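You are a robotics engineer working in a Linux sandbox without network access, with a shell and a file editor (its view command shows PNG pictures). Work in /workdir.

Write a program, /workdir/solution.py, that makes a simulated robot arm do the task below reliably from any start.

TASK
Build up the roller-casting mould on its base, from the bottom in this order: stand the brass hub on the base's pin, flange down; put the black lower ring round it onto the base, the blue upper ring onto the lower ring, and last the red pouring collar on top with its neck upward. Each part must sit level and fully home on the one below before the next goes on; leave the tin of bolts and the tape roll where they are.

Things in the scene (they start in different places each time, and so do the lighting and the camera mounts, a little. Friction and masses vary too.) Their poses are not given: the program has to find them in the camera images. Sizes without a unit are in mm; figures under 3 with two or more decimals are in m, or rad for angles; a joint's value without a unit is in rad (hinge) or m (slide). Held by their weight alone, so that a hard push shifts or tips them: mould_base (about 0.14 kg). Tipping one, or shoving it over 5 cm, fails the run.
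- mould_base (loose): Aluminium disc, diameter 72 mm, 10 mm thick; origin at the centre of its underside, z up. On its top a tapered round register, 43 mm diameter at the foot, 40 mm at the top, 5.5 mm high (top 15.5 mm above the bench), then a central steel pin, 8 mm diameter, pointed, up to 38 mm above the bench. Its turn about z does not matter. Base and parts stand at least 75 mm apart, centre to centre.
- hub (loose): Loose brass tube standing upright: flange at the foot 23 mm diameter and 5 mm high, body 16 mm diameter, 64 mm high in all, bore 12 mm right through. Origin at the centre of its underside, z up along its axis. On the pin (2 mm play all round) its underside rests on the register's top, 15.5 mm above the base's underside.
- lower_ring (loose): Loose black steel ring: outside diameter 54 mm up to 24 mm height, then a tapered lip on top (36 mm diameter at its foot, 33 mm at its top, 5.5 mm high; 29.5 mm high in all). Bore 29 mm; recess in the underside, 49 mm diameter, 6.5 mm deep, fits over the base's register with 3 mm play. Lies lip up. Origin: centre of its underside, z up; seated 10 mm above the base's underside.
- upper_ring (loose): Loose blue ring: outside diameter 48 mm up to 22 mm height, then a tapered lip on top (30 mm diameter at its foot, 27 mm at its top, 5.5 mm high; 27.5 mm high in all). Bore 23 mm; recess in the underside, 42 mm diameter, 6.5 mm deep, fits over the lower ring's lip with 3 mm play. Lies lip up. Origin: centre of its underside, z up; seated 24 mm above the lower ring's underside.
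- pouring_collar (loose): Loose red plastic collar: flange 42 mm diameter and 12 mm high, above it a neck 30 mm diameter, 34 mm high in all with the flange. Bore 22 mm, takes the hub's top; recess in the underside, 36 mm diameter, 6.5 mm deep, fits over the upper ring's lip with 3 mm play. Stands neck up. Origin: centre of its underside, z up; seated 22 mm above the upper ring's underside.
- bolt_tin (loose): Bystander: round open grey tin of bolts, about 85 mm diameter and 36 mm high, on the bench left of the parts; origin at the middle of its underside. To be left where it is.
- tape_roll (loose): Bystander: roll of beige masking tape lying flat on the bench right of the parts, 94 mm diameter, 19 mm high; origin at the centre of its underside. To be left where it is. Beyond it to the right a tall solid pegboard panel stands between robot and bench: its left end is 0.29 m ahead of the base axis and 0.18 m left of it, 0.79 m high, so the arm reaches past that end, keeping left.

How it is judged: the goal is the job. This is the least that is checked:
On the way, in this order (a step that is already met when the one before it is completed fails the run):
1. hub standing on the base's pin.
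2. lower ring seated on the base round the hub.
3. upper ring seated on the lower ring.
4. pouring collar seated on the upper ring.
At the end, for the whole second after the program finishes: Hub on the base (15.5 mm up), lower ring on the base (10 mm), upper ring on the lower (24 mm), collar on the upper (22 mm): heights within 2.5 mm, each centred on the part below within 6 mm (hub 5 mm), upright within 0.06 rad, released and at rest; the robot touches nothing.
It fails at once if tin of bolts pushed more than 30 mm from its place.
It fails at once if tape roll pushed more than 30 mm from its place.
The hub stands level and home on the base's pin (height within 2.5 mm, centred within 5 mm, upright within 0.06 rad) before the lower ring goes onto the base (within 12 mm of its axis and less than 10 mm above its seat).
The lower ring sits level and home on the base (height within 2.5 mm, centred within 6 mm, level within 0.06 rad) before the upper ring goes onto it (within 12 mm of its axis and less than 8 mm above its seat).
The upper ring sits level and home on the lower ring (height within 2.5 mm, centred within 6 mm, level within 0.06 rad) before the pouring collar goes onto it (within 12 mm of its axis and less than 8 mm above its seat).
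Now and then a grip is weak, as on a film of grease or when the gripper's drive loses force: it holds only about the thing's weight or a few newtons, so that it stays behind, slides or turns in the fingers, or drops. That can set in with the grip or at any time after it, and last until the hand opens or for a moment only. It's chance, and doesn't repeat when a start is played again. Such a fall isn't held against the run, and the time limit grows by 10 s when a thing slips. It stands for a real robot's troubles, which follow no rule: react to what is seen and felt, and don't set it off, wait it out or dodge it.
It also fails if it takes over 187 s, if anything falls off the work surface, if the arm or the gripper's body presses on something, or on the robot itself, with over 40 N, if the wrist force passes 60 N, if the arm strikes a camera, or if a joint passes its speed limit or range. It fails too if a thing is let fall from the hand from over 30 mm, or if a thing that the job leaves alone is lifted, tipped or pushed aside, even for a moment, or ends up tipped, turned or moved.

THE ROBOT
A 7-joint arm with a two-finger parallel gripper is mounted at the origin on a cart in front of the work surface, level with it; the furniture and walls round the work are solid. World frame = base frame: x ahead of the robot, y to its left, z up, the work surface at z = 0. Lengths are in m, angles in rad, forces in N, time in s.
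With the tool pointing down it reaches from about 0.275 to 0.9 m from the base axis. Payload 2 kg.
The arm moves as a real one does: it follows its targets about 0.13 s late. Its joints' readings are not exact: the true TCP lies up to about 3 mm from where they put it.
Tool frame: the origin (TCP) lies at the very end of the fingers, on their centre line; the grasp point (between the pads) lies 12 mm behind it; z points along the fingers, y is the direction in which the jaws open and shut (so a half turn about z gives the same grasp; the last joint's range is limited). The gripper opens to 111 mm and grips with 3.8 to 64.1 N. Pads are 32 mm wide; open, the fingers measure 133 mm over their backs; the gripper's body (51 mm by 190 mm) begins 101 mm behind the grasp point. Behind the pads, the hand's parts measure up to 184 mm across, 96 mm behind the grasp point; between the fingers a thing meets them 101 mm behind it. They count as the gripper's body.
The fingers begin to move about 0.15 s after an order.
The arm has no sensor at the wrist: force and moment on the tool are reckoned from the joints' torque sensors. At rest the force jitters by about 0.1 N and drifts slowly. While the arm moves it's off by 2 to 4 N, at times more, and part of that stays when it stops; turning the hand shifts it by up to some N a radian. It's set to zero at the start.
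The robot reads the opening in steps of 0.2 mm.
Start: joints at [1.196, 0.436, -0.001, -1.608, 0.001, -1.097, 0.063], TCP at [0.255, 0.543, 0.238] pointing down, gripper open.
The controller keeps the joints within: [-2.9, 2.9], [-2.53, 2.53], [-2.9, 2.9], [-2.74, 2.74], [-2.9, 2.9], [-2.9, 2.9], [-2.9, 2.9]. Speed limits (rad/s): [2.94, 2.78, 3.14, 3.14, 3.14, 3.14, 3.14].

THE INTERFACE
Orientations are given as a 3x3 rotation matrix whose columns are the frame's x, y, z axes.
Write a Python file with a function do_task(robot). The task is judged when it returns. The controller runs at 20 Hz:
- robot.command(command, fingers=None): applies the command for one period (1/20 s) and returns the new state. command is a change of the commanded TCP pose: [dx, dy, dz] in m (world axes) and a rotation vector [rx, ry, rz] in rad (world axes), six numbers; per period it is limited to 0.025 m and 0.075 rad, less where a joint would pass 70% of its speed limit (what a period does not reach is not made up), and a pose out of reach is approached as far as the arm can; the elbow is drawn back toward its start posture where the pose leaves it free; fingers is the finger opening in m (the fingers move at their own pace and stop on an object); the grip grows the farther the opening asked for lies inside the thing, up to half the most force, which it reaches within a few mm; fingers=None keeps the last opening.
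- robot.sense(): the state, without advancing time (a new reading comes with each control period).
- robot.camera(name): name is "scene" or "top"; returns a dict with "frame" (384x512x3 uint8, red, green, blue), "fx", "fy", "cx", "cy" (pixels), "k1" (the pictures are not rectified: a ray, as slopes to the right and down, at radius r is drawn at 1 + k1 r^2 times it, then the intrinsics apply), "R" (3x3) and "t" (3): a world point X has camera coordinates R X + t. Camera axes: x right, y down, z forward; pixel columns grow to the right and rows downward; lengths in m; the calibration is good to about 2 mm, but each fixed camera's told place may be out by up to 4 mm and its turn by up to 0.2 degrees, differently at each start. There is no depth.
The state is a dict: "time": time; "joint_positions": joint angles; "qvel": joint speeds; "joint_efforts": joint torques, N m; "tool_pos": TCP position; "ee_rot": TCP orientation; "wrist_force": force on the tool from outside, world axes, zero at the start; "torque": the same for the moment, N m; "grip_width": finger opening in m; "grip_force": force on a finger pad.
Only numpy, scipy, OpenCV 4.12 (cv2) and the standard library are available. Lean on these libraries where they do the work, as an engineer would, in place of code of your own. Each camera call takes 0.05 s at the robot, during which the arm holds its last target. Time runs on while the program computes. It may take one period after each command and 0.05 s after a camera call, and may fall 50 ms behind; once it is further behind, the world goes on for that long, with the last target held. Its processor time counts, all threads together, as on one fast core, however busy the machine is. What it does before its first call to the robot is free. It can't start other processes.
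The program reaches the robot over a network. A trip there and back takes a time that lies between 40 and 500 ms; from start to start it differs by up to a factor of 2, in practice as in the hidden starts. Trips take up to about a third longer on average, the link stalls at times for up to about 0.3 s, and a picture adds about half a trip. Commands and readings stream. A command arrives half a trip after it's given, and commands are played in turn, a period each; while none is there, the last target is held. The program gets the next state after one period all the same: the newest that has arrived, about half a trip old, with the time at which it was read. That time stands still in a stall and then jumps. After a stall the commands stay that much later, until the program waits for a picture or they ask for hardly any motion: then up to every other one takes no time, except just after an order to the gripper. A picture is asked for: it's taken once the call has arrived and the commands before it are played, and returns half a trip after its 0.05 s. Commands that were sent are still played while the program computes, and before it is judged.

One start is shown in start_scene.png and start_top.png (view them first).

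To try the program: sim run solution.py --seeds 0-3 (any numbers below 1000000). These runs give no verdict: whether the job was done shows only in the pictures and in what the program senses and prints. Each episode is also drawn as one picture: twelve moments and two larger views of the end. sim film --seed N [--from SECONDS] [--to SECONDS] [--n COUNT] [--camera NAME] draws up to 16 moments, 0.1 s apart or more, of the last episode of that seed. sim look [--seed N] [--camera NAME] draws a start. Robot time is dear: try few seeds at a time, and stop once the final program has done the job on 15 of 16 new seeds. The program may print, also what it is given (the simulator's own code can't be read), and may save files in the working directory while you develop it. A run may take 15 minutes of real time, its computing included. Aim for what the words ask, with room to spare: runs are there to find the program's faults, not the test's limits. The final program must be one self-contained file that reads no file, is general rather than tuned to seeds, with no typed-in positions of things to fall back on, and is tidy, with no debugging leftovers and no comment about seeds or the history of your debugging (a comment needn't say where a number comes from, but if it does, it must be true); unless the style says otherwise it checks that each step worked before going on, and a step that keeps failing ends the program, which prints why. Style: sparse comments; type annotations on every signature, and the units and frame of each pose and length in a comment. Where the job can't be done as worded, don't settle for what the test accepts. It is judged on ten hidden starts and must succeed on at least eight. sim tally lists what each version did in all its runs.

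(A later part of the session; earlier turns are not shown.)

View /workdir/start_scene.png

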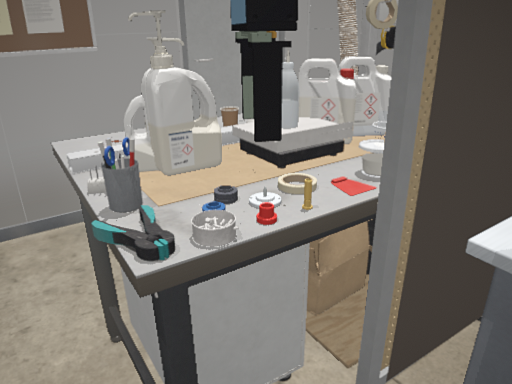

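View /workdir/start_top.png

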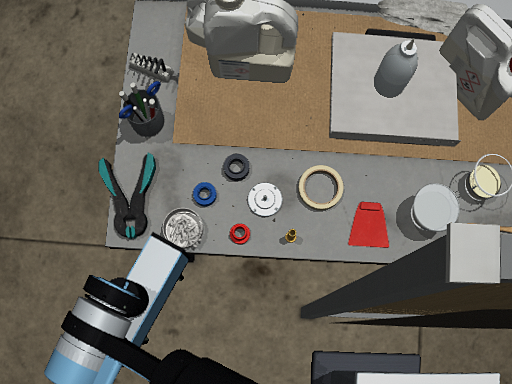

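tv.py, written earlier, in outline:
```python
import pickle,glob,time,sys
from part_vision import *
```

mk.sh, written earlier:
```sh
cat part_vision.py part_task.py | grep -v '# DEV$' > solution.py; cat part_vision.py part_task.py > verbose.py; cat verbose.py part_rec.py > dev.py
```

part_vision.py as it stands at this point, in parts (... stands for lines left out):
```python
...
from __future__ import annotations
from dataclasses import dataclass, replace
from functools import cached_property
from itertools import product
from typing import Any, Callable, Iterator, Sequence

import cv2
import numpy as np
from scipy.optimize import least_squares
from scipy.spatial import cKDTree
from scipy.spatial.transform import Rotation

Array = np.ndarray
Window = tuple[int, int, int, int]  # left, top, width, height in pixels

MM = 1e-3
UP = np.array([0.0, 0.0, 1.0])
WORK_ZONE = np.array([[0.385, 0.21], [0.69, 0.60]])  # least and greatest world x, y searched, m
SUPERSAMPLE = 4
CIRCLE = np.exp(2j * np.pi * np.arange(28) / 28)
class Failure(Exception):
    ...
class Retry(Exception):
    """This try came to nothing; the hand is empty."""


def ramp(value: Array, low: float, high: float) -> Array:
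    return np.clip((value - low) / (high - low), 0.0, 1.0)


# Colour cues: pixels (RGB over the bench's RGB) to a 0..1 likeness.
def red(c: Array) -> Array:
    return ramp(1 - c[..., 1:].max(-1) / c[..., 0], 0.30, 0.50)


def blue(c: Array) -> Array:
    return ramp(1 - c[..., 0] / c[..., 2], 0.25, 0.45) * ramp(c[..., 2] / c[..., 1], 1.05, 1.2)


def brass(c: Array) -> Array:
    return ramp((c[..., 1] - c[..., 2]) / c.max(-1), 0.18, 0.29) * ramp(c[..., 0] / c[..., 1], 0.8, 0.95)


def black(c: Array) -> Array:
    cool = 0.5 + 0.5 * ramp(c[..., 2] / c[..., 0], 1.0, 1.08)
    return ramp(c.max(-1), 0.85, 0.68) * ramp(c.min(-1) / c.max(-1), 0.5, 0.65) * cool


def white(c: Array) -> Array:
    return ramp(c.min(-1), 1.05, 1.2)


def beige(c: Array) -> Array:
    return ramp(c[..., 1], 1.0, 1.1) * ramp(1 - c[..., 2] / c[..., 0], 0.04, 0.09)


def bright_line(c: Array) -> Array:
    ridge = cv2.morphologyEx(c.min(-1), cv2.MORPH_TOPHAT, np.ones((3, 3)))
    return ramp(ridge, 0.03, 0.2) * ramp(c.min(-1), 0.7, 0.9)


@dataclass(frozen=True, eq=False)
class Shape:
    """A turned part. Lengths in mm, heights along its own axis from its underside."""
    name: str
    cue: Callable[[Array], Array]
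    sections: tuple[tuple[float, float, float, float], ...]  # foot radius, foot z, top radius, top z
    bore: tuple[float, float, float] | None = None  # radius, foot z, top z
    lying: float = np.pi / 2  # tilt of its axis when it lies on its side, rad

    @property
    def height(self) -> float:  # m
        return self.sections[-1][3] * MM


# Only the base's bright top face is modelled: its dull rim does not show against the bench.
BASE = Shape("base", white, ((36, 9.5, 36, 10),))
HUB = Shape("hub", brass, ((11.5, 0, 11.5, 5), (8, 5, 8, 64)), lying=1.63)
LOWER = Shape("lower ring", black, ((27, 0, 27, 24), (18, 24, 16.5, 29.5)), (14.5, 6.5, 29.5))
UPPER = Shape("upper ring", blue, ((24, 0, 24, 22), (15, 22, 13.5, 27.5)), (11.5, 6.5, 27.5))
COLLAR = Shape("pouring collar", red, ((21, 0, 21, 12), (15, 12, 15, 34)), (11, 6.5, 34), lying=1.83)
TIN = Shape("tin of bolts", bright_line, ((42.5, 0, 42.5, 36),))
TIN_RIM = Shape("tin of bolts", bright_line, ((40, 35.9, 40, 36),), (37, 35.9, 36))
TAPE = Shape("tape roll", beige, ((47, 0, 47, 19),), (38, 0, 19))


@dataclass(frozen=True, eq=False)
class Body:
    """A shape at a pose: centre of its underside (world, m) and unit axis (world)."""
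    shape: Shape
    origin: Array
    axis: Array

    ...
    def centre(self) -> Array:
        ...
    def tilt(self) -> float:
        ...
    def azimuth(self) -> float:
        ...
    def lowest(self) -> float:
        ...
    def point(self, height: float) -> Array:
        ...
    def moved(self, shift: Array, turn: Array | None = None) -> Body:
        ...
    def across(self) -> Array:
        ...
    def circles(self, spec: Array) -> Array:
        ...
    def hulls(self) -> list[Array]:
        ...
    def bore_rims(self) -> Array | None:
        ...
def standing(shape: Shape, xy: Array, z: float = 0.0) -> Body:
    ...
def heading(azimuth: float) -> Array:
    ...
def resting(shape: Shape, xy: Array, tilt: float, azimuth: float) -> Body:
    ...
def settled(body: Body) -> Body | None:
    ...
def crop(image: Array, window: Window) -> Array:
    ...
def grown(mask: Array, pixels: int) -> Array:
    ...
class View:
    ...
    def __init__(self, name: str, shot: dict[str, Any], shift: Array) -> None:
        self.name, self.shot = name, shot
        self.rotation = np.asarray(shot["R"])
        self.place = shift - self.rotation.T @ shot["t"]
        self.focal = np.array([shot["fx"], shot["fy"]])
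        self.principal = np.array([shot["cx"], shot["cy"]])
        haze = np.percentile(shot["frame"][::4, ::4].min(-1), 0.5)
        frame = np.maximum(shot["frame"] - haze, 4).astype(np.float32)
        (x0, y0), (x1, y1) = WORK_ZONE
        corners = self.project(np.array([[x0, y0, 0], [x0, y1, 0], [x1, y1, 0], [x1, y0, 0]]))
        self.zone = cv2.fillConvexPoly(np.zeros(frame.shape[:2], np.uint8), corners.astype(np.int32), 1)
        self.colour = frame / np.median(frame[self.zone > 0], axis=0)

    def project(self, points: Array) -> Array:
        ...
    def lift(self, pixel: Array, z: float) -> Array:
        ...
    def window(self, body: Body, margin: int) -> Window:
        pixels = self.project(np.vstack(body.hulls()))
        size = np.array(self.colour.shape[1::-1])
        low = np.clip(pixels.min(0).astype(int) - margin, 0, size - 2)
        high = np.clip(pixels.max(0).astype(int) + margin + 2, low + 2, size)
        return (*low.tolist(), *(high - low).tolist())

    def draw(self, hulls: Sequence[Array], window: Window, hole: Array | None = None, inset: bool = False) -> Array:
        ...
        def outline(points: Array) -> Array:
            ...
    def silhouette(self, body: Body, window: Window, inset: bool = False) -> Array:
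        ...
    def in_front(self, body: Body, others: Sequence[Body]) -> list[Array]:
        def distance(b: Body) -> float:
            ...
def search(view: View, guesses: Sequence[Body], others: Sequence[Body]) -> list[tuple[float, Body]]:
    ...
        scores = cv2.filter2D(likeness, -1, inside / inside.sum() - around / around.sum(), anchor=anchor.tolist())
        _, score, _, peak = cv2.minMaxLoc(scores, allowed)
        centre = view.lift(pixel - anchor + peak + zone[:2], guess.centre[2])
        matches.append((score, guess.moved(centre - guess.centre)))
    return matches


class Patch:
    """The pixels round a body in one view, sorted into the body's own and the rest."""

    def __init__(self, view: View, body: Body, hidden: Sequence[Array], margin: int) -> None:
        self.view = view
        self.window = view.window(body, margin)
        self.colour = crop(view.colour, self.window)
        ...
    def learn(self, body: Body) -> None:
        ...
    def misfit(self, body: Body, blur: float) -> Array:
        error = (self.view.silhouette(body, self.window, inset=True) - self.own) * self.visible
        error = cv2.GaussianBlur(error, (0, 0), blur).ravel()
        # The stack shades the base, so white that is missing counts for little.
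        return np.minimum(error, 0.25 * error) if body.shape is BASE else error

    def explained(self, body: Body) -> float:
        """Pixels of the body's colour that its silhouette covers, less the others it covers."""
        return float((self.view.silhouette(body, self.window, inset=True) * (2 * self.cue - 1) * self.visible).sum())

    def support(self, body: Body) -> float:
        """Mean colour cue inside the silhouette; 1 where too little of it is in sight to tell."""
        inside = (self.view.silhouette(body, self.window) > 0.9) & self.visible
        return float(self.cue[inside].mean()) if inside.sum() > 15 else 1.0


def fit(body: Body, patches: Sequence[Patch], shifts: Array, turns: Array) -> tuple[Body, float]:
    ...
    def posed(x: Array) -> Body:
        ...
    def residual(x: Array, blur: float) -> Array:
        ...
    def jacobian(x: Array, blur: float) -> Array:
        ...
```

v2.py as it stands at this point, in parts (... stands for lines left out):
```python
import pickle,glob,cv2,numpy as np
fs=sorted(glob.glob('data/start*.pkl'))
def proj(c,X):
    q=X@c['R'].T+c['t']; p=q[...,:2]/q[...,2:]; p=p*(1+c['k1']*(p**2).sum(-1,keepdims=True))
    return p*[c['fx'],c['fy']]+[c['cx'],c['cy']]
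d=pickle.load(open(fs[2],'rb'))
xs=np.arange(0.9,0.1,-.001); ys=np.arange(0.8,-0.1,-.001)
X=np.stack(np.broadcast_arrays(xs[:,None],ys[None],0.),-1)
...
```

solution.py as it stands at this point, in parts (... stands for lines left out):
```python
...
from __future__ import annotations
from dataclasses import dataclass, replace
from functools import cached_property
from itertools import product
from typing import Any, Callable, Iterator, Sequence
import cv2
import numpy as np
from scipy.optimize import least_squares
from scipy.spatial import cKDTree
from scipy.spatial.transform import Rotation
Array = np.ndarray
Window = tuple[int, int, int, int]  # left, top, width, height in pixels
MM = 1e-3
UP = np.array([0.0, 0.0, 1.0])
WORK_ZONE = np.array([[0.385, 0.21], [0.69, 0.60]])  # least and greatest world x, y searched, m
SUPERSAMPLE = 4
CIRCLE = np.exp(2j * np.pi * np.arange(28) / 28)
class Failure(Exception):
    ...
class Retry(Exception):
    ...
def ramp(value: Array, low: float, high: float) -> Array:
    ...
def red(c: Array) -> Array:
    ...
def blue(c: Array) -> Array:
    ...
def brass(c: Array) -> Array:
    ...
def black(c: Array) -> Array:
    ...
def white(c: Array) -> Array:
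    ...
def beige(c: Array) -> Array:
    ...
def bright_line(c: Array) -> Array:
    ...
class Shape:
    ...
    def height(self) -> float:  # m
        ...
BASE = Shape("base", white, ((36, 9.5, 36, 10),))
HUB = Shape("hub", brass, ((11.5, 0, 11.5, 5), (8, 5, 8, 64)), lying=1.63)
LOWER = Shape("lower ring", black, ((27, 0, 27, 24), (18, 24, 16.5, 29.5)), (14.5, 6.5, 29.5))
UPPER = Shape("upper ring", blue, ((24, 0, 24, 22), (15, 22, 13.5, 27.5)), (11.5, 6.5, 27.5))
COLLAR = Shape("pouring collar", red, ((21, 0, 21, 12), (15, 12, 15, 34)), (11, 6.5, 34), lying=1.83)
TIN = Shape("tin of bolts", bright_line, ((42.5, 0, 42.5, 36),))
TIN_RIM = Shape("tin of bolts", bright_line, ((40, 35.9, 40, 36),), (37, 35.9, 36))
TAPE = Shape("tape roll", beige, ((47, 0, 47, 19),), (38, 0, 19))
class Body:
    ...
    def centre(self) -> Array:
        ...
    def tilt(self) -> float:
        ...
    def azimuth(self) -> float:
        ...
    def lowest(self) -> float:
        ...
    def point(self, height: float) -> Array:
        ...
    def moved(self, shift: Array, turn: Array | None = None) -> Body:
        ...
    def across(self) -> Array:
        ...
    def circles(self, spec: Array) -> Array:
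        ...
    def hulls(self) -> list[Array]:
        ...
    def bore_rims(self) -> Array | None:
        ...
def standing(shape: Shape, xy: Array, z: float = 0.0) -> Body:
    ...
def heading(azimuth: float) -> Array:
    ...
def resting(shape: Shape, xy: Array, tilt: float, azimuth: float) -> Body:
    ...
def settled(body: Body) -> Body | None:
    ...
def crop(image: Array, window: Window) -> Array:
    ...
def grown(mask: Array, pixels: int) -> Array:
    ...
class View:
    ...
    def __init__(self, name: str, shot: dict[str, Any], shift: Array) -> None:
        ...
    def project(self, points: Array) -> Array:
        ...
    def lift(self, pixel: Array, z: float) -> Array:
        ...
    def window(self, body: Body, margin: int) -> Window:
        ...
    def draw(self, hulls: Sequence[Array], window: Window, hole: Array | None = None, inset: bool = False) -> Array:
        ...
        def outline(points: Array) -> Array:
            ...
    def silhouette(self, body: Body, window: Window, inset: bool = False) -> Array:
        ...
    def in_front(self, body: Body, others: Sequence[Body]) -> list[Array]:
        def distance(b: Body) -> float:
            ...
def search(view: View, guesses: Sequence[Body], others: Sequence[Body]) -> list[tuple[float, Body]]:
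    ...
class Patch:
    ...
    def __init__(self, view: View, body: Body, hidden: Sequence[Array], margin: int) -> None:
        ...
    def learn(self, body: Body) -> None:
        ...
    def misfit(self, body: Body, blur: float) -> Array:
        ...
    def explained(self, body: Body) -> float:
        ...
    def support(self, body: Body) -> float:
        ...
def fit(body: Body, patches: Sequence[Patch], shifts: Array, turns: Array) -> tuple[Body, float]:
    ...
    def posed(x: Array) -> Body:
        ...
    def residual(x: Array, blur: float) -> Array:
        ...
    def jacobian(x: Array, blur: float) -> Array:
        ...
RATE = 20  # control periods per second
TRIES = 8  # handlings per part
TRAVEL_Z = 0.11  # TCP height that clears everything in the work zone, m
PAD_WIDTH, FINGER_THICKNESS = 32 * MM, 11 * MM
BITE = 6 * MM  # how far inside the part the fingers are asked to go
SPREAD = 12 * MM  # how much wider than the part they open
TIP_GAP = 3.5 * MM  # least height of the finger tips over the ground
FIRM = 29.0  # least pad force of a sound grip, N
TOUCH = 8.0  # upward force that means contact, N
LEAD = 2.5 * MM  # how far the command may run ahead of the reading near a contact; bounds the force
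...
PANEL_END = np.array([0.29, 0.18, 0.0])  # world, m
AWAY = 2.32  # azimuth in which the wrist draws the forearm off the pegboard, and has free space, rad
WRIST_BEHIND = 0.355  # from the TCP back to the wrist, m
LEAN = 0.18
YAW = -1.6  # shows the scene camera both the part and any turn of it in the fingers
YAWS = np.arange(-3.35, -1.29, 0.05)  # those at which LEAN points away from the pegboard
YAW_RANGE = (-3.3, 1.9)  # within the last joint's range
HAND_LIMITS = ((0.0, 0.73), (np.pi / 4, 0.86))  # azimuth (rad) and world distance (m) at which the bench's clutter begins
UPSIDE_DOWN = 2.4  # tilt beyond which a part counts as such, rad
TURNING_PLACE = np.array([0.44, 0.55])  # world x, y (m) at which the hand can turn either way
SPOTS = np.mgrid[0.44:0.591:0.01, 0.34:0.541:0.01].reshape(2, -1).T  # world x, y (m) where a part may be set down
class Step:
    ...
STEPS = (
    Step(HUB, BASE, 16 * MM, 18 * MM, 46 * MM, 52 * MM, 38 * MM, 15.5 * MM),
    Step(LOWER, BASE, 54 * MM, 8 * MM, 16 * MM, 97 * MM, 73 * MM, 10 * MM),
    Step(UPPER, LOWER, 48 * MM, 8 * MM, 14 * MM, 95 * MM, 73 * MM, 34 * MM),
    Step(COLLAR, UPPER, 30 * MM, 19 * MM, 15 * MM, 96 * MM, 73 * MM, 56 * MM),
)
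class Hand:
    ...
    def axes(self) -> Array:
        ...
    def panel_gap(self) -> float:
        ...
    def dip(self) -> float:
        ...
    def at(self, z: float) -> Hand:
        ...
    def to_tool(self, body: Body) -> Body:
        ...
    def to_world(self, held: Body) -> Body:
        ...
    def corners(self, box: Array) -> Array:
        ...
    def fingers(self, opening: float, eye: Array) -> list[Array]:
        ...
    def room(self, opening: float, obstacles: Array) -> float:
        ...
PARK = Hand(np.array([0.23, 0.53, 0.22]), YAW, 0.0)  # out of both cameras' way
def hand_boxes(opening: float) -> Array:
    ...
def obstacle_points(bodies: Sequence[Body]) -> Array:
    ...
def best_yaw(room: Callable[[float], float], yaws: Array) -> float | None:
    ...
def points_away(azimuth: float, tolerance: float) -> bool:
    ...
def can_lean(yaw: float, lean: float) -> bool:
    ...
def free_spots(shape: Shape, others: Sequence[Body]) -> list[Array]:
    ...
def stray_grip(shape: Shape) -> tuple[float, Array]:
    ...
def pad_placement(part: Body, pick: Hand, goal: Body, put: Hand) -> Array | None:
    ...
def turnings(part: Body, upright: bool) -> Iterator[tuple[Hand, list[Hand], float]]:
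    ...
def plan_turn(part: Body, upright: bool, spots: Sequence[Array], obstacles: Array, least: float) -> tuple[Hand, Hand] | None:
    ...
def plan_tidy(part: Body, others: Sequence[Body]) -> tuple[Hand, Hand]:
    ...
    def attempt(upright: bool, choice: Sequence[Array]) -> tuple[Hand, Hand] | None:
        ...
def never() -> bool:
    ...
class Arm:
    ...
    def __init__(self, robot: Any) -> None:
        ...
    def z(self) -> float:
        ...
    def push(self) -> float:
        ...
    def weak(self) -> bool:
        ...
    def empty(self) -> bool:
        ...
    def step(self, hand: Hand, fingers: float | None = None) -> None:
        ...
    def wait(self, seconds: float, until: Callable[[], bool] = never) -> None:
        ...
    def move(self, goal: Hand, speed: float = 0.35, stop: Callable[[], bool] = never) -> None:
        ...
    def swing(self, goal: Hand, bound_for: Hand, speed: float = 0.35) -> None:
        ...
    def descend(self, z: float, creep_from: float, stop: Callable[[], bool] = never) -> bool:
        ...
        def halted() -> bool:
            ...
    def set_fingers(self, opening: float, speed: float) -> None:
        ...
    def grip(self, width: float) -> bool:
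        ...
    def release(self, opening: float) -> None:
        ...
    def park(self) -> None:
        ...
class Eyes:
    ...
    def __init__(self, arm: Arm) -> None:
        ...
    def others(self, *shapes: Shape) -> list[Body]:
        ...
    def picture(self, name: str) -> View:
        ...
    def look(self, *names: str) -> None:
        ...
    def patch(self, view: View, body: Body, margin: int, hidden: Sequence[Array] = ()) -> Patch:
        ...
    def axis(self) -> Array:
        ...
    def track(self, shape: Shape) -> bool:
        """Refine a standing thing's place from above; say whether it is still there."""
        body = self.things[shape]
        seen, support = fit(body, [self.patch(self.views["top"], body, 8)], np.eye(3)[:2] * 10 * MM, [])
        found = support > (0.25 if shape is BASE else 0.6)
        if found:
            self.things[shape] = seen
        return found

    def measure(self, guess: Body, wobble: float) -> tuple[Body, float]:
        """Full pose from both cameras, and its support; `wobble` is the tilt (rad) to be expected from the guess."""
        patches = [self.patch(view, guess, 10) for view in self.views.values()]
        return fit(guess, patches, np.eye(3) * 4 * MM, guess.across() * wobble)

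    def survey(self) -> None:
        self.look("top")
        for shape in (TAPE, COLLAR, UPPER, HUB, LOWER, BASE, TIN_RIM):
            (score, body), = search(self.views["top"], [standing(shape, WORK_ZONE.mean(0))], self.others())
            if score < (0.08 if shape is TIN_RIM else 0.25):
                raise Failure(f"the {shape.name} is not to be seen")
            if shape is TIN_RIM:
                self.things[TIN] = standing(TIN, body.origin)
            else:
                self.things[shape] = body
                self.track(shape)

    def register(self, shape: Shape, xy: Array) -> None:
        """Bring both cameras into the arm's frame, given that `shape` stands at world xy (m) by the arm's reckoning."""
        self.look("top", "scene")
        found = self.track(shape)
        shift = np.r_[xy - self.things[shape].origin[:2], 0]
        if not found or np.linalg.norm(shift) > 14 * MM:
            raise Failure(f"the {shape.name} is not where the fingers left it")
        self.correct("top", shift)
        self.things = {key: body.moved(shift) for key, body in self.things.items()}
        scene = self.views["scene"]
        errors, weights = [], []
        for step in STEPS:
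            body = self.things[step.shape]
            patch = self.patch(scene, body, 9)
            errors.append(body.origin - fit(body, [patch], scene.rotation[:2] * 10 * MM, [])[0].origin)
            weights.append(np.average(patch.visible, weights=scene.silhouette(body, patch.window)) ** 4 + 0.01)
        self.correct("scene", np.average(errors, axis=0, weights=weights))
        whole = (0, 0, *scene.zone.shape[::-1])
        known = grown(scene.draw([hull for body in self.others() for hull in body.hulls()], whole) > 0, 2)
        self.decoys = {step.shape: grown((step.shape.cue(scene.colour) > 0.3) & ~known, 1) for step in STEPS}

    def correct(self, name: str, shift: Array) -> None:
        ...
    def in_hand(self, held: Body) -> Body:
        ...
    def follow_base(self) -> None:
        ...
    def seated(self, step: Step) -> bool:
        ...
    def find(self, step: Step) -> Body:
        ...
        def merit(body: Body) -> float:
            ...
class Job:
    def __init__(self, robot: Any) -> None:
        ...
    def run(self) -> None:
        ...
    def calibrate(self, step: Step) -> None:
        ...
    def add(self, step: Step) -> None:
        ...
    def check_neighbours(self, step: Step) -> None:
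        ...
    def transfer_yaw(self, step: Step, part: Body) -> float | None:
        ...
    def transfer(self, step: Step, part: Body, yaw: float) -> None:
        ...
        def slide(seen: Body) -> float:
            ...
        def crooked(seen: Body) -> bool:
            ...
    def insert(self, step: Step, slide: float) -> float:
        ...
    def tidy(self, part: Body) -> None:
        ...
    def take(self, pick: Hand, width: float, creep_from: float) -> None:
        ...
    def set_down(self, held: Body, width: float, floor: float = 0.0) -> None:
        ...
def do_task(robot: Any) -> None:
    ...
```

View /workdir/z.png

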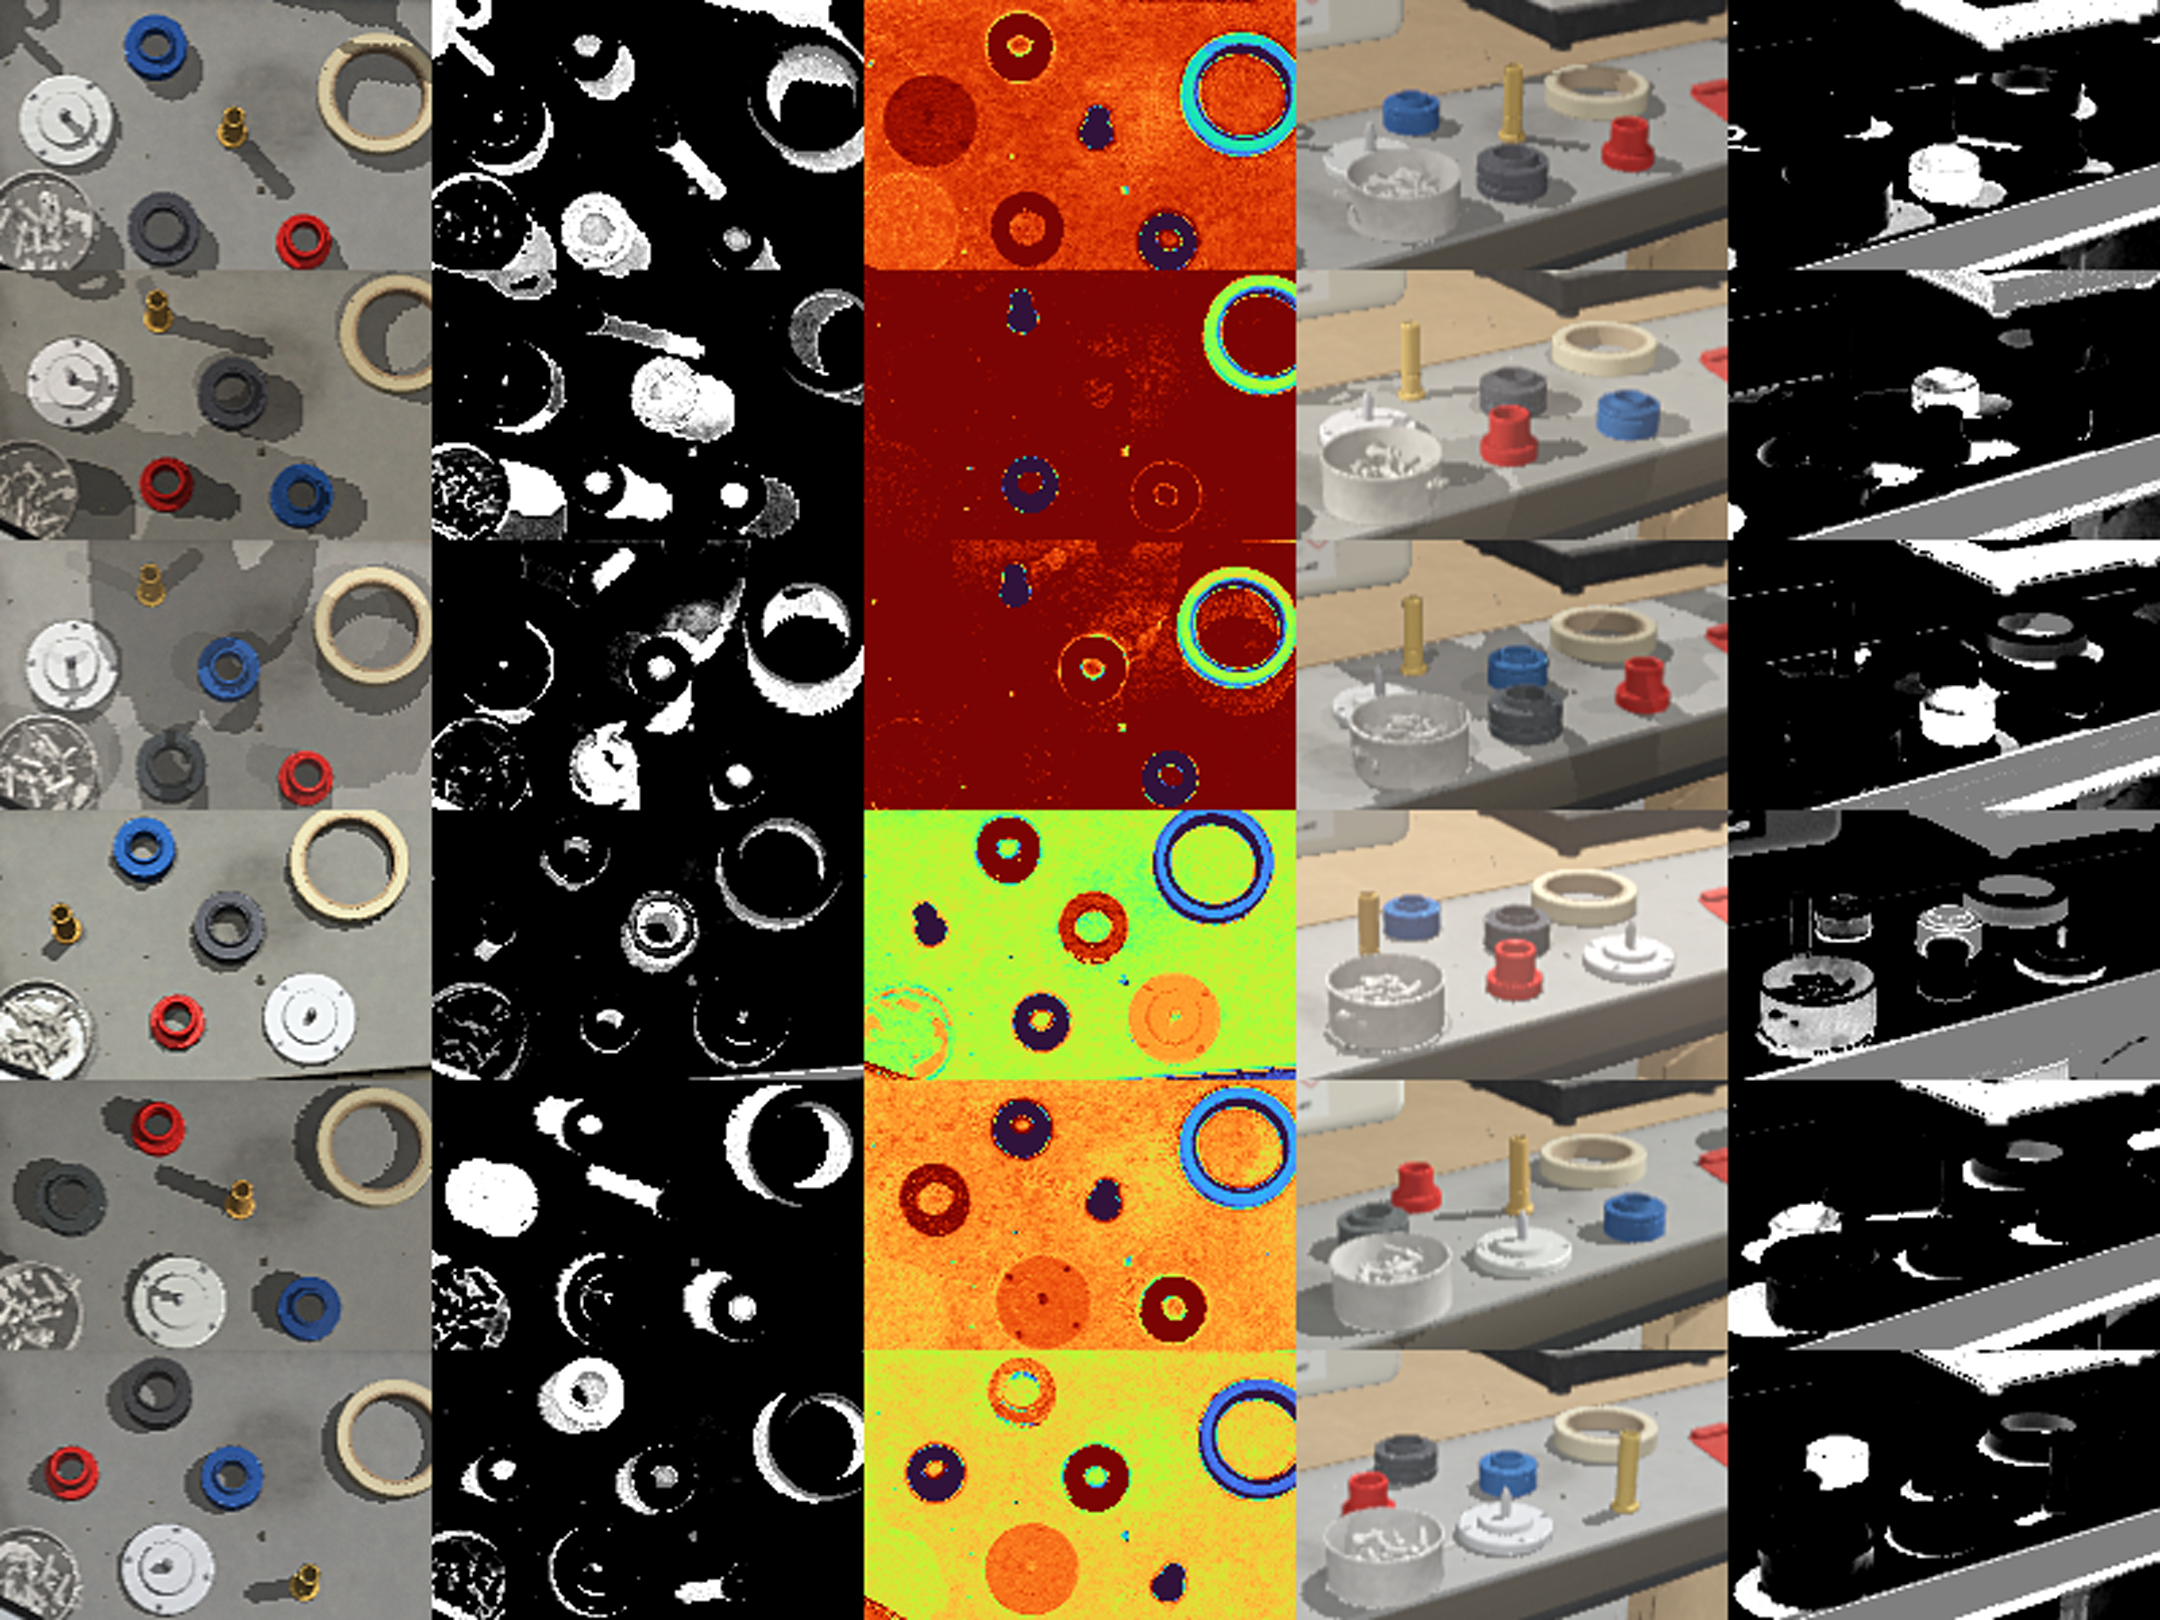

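```bash
cd /workdir; python3 - <<'E'
s=open('part_vision.py').read()
def rep(a,b):
    global s
    assert s.count(a)==1,(s.count(a),a); s=s.replace(a,b)
rep('''        self.colour = frame / np.median(frame[self.zone > 0], axis=0)
''','''        pixels = frame[self.zone > 0][::3]
        tints = pixels / pixels.mean(1, keepdims=True)
        bench = np.abs(tints - np.median(tints, axis=0)).max(1) < 0.06
        self.colour = frame / (np.median(tints[bench], axis=0) * np.median(pixels[bench].mean(1)))
''')
a=s.index("def black");b=s.index("@dataclass(frozen=True, eq=False)\nclass Shape")
s=s[:a]+'''def black(c: Array) -> Array:
    # A shadow is as dark, but keeps the bench's tint; the ring is bluer, even where it gleams.
    dark = ramp(c.max(-1), 0.85, 0.68)
    bluish = ramp(c[..., 2] / c[..., 0], 1.03, 1.09) * ramp(c.max(-1), 1.1, 0.95)
    return np.maximum(0.55 * dark, bluish) * ramp(c.min(-1) / c.max(-1), 0.5, 0.65)


def beige(c: Array) -> Array:
    warmth = 1 - c[..., 2] / c[..., 0]
    return ramp(warmth, 0.04, 0.09) * ramp(warmth, 0.4, 0.3)


def brightness(c: Array) -> Array:
    return c.min(-1)


def bright_line(c: Array) -> Array:
    grey = brightness(c)
    return ramp(cv2.morphologyEx(grey, cv2.MORPH_TOPHAT, np.ones((3, 3))) / grey, 0.03, 0.2)


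'''+s[b:]
rep('Shape("base", white,','Shape("base", brightness,')
rep("# Colour cues: pixels (RGB over the bench's RGB) to a 0..1 likeness.","# Colour cues: pixels (RGB over the bench's RGB) to a likeness.")
rep('''        error = cv2.GaussianBlur(error, (0, 0), blur).ravel()
        # The stack shades the base, so white that is missing counts for little.
        return np.minimum(error, 0.25 * error) if body.shape is BASE else error
''','''        return cv2.GaussianBlur(error, (0, 0), blur).ravel()
''')
rep('''        """Mean colour cue inside the silhouette; 1''','''        """Share of the silhouette that has the body's colour; 1''')
rep("float(self.cue[inside].mean())","float(np.mean(self.cue[inside] > 0.35))")
rep("(2 * self.cue - 1) * self.visible","(2 * ramp(self.cue, 0, 0.7) - 1) * self.visible")
rep('''class Patch:''','''def search_base(view: View) -> tuple[float, Body]:
    """Find the disc that is brighter than its surroundings along every spoke, in light or shade; give score and pose."""
    guess = standing(BASE, WORK_ZONE.mean(0))
    zone = cv2.boundingRect(view.zone)
    grey = np.pad(BASE.cue(view.colour), 40, mode="edge")
    centre = view.project(guess.point(BASE.height))
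    rings = guess.circles(np.array([(radius, BASE.height / MM) for radius in (40, 32, 28, 24, 16, 11)]))
    scores = np.zeros(zone[:1:-1], np.float32)
    for spoke in np.round(view.project(rings) - centre + zone[:2] + 40).astype(int).swapaxes(0, 1):
        outside, *inside = (crop(grey, (*corner, *zone[2:])) for corner in spoke)
        scores += ramp(np.min(inside, axis=0) / outside, 1.0, 1.2) / len(CIRCLE)
    _, score, _, peak = cv2.minMaxLoc(cv2.blur(scores, (3, 3)), crop(view.zone, zone))
    return score, standing(BASE, view.lift(np.add(peak, zone[:2], dtype=float), BASE.height))


def trace_base(view: View, base: Body, hidden: Sequence[Array]) -> tuple[Body, float]:
    """Fit the base's rim to the edge in the picture; give its pose and the share of the rim in sight that agrees."""
    grey = BASE.cue(view.colour).astype(np.float32)
    covered = grown(view.draw(hidden, view.whole) > 0.1, 1).astype(np.uint8)
    spokes = np.array([heading(angle) for angle in np.arange(90) * np.pi / 45])
    radius, share = BASE.sections[0][0] * MM, 0.0
    for reach in (8 * MM, 3 * MM, 3 * MM):
        offsets = np.arange(-reach, reach, 0.2 * MM)
        points = base.point(BASE.height) + spokes[:, None] * (radius + offsets[:, None])
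        pixels = view.project(points).astype(np.float32)
        profiles = cv2.remap(grey, pixels, None, cv2.INTER_CUBIC)
        drops = -gaussian_filter1d(profiles, 4, order=1, mode="nearest")
        drops[cv2.remap(covered, pixels, None, cv2.INTER_NEAREST) > 0] = 0
        in_sight = drops[:, len(offsets) // 2] != 0
        use = in_sight & (drops.max(1) > 0.004)
        if use.sum() < 15:
            return base, 0.0
        edges = offsets[drops[use].argmax(1)] / MM
        design = np.column_stack([spokes[use, :2], np.ones(use.sum())])  # shift in x and y, and error of the radius
        result = least_squares(lambda x: np.r_[design @ x - edges, 2 * x[2]], np.zeros(3), loss="cauchy", f_scale=reach / MM / 6)
        base = base.moved(np.r_[result.x[:2], 0] * MM)
        share = float(np.sum(np.abs(result.fun[:-1]) < 1.2) / in_sight.sum())
    return base, share


class Patch:''')
rep("from scipy.optimize","from scipy.ndimage import gaussian_filter1d\nfrom scipy.optimize")
rep('''        (x0, y0), (x1, y1) = WORK_ZONE
''','''        self.whole = (0, 0, frame.shape[1], frame.shape[0])
        (x0, y0), (x1, y1) = WORK_ZONE
''')
rep("size = np.array(self.colour.shape[1::-1])","size = np.array(self.whole[2:])")
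open('part_vision.py','w').write(s)

s=open('part_task.py').read()
rep('''        whole = (0, 0, *scene.zone.shape[::-1])
''','');rep("for hull in body.hulls()], whole)","for hull in body.hulls()], scene.whole)")
rep('''        seen, support = fit(body, [self.patch(self.views["top"], body, 8)], np.eye(3)[:2] * 10 * MM, [])
''','''        top = self.views["top"]
        if shape is BASE:
            seen, support = trace_base(top, body, top.in_front(body, self.others(BASE)))
        else:
            seen, support = fit(body, [self.patch(top, body, 8)], np.eye(3)[:2] * 10 * MM, [])
''')
rep("support > (0.25 if shape is BASE else 0.6)","support > 0.45")
a=s.index("    def survey");b=s.index("    def register")
s=s[:a]+'''    def survey(self) -> None:
        """Find everything from above, standing on the bench."""
        self.look("top")
        top = self.views["top"]
        for shape in (BASE, TAPE, COLLAR, UPPER, HUB, LOWER, TIN_RIM):
            if shape is BASE:
                score, body = search_base(top)
            else:
                (score, body), = search(top, [standing(shape, WORK_ZONE.mean(0))], self.others())
            print(shape.name, round(score, 2), (body.origin * 1e3).round(1))  # DEV
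            if score < (0.08 if shape is TIN_RIM else 0.2):
                raise Failure(f"the {shape.name} is not to be seen")
            if shape is TIN_RIM:
                self.things[TIN] = standing(TIN, body.origin)
            else:
                self.things[shape] = body
                self.track(shape)

'''+s[b:]
open('part_task.py','w').write(s)
E
sh mk.sh; cat > tv2.py <<'E'
import pickle,glob,time,sys,io,contextlib
import solution as M
from solution import *
from tv import overlay
np.set_printoptions(precision=1,suppress=True,linewidth=220)
class A:
    def __init__(s,d): s.robot=s;s.d=d
    def park(s):pass
    def camera(s,n): return s.d[n]
    def sense(s): return {}
T=[];sc=[];o1,o2,o3,o4=M.search,M.search_base,M.trace_base,M.fit
def s1(*a): r=o1(*a);sc.append(f'{a[1][0].shape.name[:3]} {r[0][0]:.2f}');return r
def s2(*a): r=o2(*a);sc.append(f'base {r[0]:.2f}');return r
def s3(*a): r=o3(*a);sc.append(f'/{r[1]:.2f}');return r
def s4(*a): r=o4(*a);sc.append(f'/{r[1]:.2f}');return r
M.search,M.search_base,M.trace_base,M.fit=s1,s2,s3,s4
fs=sorted(glob.glob('data/start*.pkl'))[int(sys.argv[1]):int(sys.argv[2])]
for f in fs:
    d=pickle.load(open(f,'rb')); e=Eyes(A(d)); sc.clear(); t=time.time()
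    try: e.survey()
    except Failure as x: print(x)
    t=time.time()-t; top=e.views['top']; v=View('scene',d['scene'],np.zeros(3))
    er=[];su=[]
    for st in STEPS:
        b=e.things[st.shape]; r=o4(b,[e.patch(v,b,9)],v.rotation[:2]*.01,[]); er.append(v.rotation[:2]@(r[0].origin-b.origin)*1e3); su.append(r[1])
    er=np.array(er); print(*sc,f'{t:.2f}s', np.abs(er-np.median(er,0)).max(1),f'{min(su):.2f}')
    c=top.project(np.array([.49,.41,0])).astype(int);T.append(overlay(top,e.others(),(c[0]-85,c[1]-55,185,110),3)[:330,:555])
T+=[T[0]*0]*(-len(T)%4); cv2.imwrite('t.png',np.vstack([np.hstack(T[i:i+4]) for i in range(0,len(T),4)]))
E
export OMP_NUM_THREADS=1; python3 tv2.py 0 10;  python3 tv2.py 10 34
```

View /workdir/t.png

```text
base 0.83 /0.99 tap 0.71 /1.00 pou 0.84 /1.00 upp 0.89 /1.00 hub 0.82 /1.00 low 0.81 /1.00 tin 0.18 0.39s [0.9 0.7 0.4 0.4] 0.97
base 0.89 /0.99 tap 0.72 /0.99 pou 0.88 /1.00 upp 0.89 /1.00 hub 0.71 /1.00 low 0.80 /1.00 tin 0.21 0.40s [0.3 0.4 0.8 0.3] 0.91
base 0.76 /0.97 tap 0.74 /0.99 pou 0.88 /1.00 upp 0.87 /0.99 hub 0.86 /1.00 low 0.69 /1.00 tin 0.22 0.42s [0.1 0.6 0.1 0.3] 0.99
base 0.88 /0.97 tap 0.77 /1.00 pou 0.90 /1.00 upp 0.89 /1.00 hub 0.87 /0.98 low 0.86 /1.00 tin 0.21 0.38s [0.2 0.6 0.4 0.3] 0.97
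base 0.81 /1.00 tap 0.72 /0.98 pou 0.87 /1.00 upp 0.87 /0.98 hub 0.73 /0.99 low 0.85 /1.00 tin 0.22 0.40s [0.4 1.2 1.3 0.4] 0.90
base 0.89 /0.97 tap 0.75 /0.99 pou 0.82 /1.00 upp 0.88 /0.99 hub 0.78 /1.00 low 0.85 /1.00 tin 0.21 0.42s [0.4 0.2 0.3 1.1] 0.90
base 0.82 /1.00 tap 0.69 /1.00 pou 0.82 /0.99 upp 0.83 /0.95 hub 0.60 /0.89 low 0.63 /1.00 tin 0.20 0.39s [0.2 0.9 0.2 0.4] 0.86
base 0.83 /0.99 tap 0.73 /0.98 pou 0.84 /1.00 upp 0.88 /1.00 hub 0.79 /1.00 low 0.81 /1.00 tin 0.21 0.40s [0.3 0.3 0.3 0.3] 0.93
base 0.75 /0.97 tap 0.63 /0.95 pou 0.87 /1.00 upp 0.90 /0.99 hub 0.69 /0.98 low 0.84 /1.00 tin 0.28 0.41s [0.1 0.6 0.1 0.3] 0.92
base 0.87 /1.00 tap 0.72 /0.99 pou 0.87 /1.00 upp 0.89 /1.00 hub 0.74 /1.00 low 0.71 /1.00 tin 0.24 0.37s [0.4 1.1 1.2 0.4] 0.92
base 0.90 /0.99 tap 0.74 /0.99 pou 0.82 /1.00 upp 0.88 /1.00 hub 0.85 /1.00 low 0.62 /1.00 tin 0.22 0.39s [0.1 0.  0.4 0.2] 0.97
base 0.91 /1.00 tap 0.69 /0.99 pou 0.90 /1.00 upp 0.89 /0.99 hub 0.77 /0.98 low 0.84 /1.00 tin 0.19 0.45s [0.8 0.8 0.6 0.4] 0.95
base 0.92 /1.00 tap 0.73 /0.99 pou 0.85 /1.00 upp 0.90 /1.00 hub 0.89 /1.00 low 0.82 /1.00 tin 0.20 0.37s [0.  0.6 0.2 0.1] 0.96
base 0.87 /0.98 tap 0.73 /0.99 pou 0.84 /0.99 upp 0.86 /0.99 hub 0.78 /0.99 low 0.81 /1.00 tin 0.24 0.41s [1.4 0.1 0.3 0.3] 0.94
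base 0.81 /0.96 tap 0.74 /0.99 pou 0.85 /1.00 upp 0.91 /1.00 hub 0.75 /1.00 low 0.78 /1.00 tin 0.20 0.41s [0.4 0.2 0.2 0.3] 0.96
base 0.88 /0.98 tap 0.76 /0.99 pou 0.85 /1.00 upp 0.87 /1.00 hub 0.87 /1.00 low 0.73 /1.00 tin 0.22 0.37s [0.2 0.4 1.5 0.2] 0.77
base 0.81 /0.98 tap 0.68 /0.98 pou 0.84 /0.99 upp 0.85 /0.95 hub 0.74 /0.97 low 0.75 /1.00 tin 0.20 0.40s [0.3 0.9 0.4 0.5] 0.90
base 0.83 /0.93 tap 0.71 /1.00 pou 0.88 /1.00 upp 0.84 /0.98 hub 0.68 /0.97 low 0.72 /1.00 tin 0.23 0.39s [0.7 0.2 0.5 0.2] 0.90
base 0.89 /0.97 tap 0.73 /1.00 pou 0.88 /1.00 upp 0.90 /0.99 hub 0.87 /1.00 low 0.87 /1.00 tin 0.25 0.38s [0.1 0.5 0.1 0.1] 0.93
base 0.89 /1.00 tap 0.70 /0.99 pou 0.84 /1.00 upp 0.88 /1.00 hub 0.84 /1.00 low 0.61 /1.00 tin 0.27 0.37s [0.6 0.1 0.5 0.1] 0.98
base 0.87 /1.00 tap 0.73 /0.97 pou 0.86 /1.00 upp 0.84 /0.98 hub 0.75 /1.00 low 0.81 /1.00 tin 0.24 0.36s [0.7 0.2 0.2 0.2] 0.98
base 0.86 /0.99 tap 0.74 /0.99 pou 0.80 /0.93 upp 0.83 /0.99 hub 0.63 /0.90 low 0.68 /1.00 tin 0.20 0.42s [0.4 0.5 0.7 0.4] 0.97
base 0.81 /0.98 tap 0.74 /0.98 pou 0.85 /1.00 upp 0.91 /1.00 hub 0.70 /0.98 low 0.82 /1.00 tin 0.18 0.37s [0.4 0.7 0.3 0.2] 0.91
base 0.91 /0.99 tap 0.70 /0.99 pou 0.88 /1.00 upp 0.89 /1.00 hub 0.89 /1.00 low 0.63 /1.00 tin 0.20 0.39s [0.6 0.6 0.2 0.2] 0.98
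base 0.83 /0.99 tap 0.73 /0.98 pou 0.83 /0.99 upp 0.89 /0.99 hub 0.61 /0.86 low 0.68 /1.00 tin 0.15 0.36s [1.1 0.2 0.8 0.2] 0.95
base 0.91 /1.00 tap 0.71 /0.99 pou 0.87 /1.00 upp 0.88 /1.00 hub 0.85 /1.00 low 0.68 /1.00 tin 0.22 0.38s [0.3 0.3 0.8 0.2] 0.98
base 0.81 /0.98 tap 0.73 /0.99 pou 0.84 /1.00 upp 0.89 /0.99 hub 0.75 /0.97 low 0.85 /1.00 tin 0.27 0.37s [0.3 0.6 0.3 0.6] 0.91
base 0.81 /0.98 tap 0.75 /0.98 pou 0.88 /1.00 upp 0.88 /1.00 hub 0.82 /1.00 low 0.72 /1.00 tin 0.28 0.37s [0.3 0.8 0.1 0.1] 0.99
base 0.93 /1.00 tap 0.74 /0.99 pou 0.88 /1.00 upp 0.87 /1.00 hub 0.88 /0.99 low 0.69 /1.00 tin 0.26 0.34s [0.2 0.7 0.2 0.7] 0.95
base 0.88 /0.96 tap 0.74 /0.99 pou 0.87 /1.00 upp 0.85 /0.99 hub 0.86 /0.99 low 0.83 /1.00 tin 0.22 0.42s [0.6 0.8 0.1 0.1] 0.90
base 0.84 /1.00 tap 0.73 /0.99 pou 0.87 /1.00 upp 0.90 /0.99 hub 0.71 /0.99 low 0.43 /1.00 tin 0.27 0.35s [0.1 0.9 0.2 0.2] 0.95
base 0.87 /1.00 tap 0.75 /0.99 pou 0.86 /1.00 upp 0.86 /0.99 hub 0.79 /0.99 low 0.67 /0.99 tin 0.25 0.40s [0.6 0.5 0.5 1. ] 0.88
base 0.77 /0.97 tap 0.74 /0.98 pou 0.85 /1.00 upp 0.88 /0.98 hub 0.72 /0.94 low 0.81 /1.00 tin 0.19 0.40s [0.2 1.5 0.1 0.2] 0.91
base 0.88 /1.00 tap 0.73 /0.99 pou 0.88 /0.99 upp 0.88 /1.00 hub 0.69 /0.96 low 0.68 /1.00 tin 0.22 0.39s [0.4 0.2 0.4 0.1] 0.95
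```

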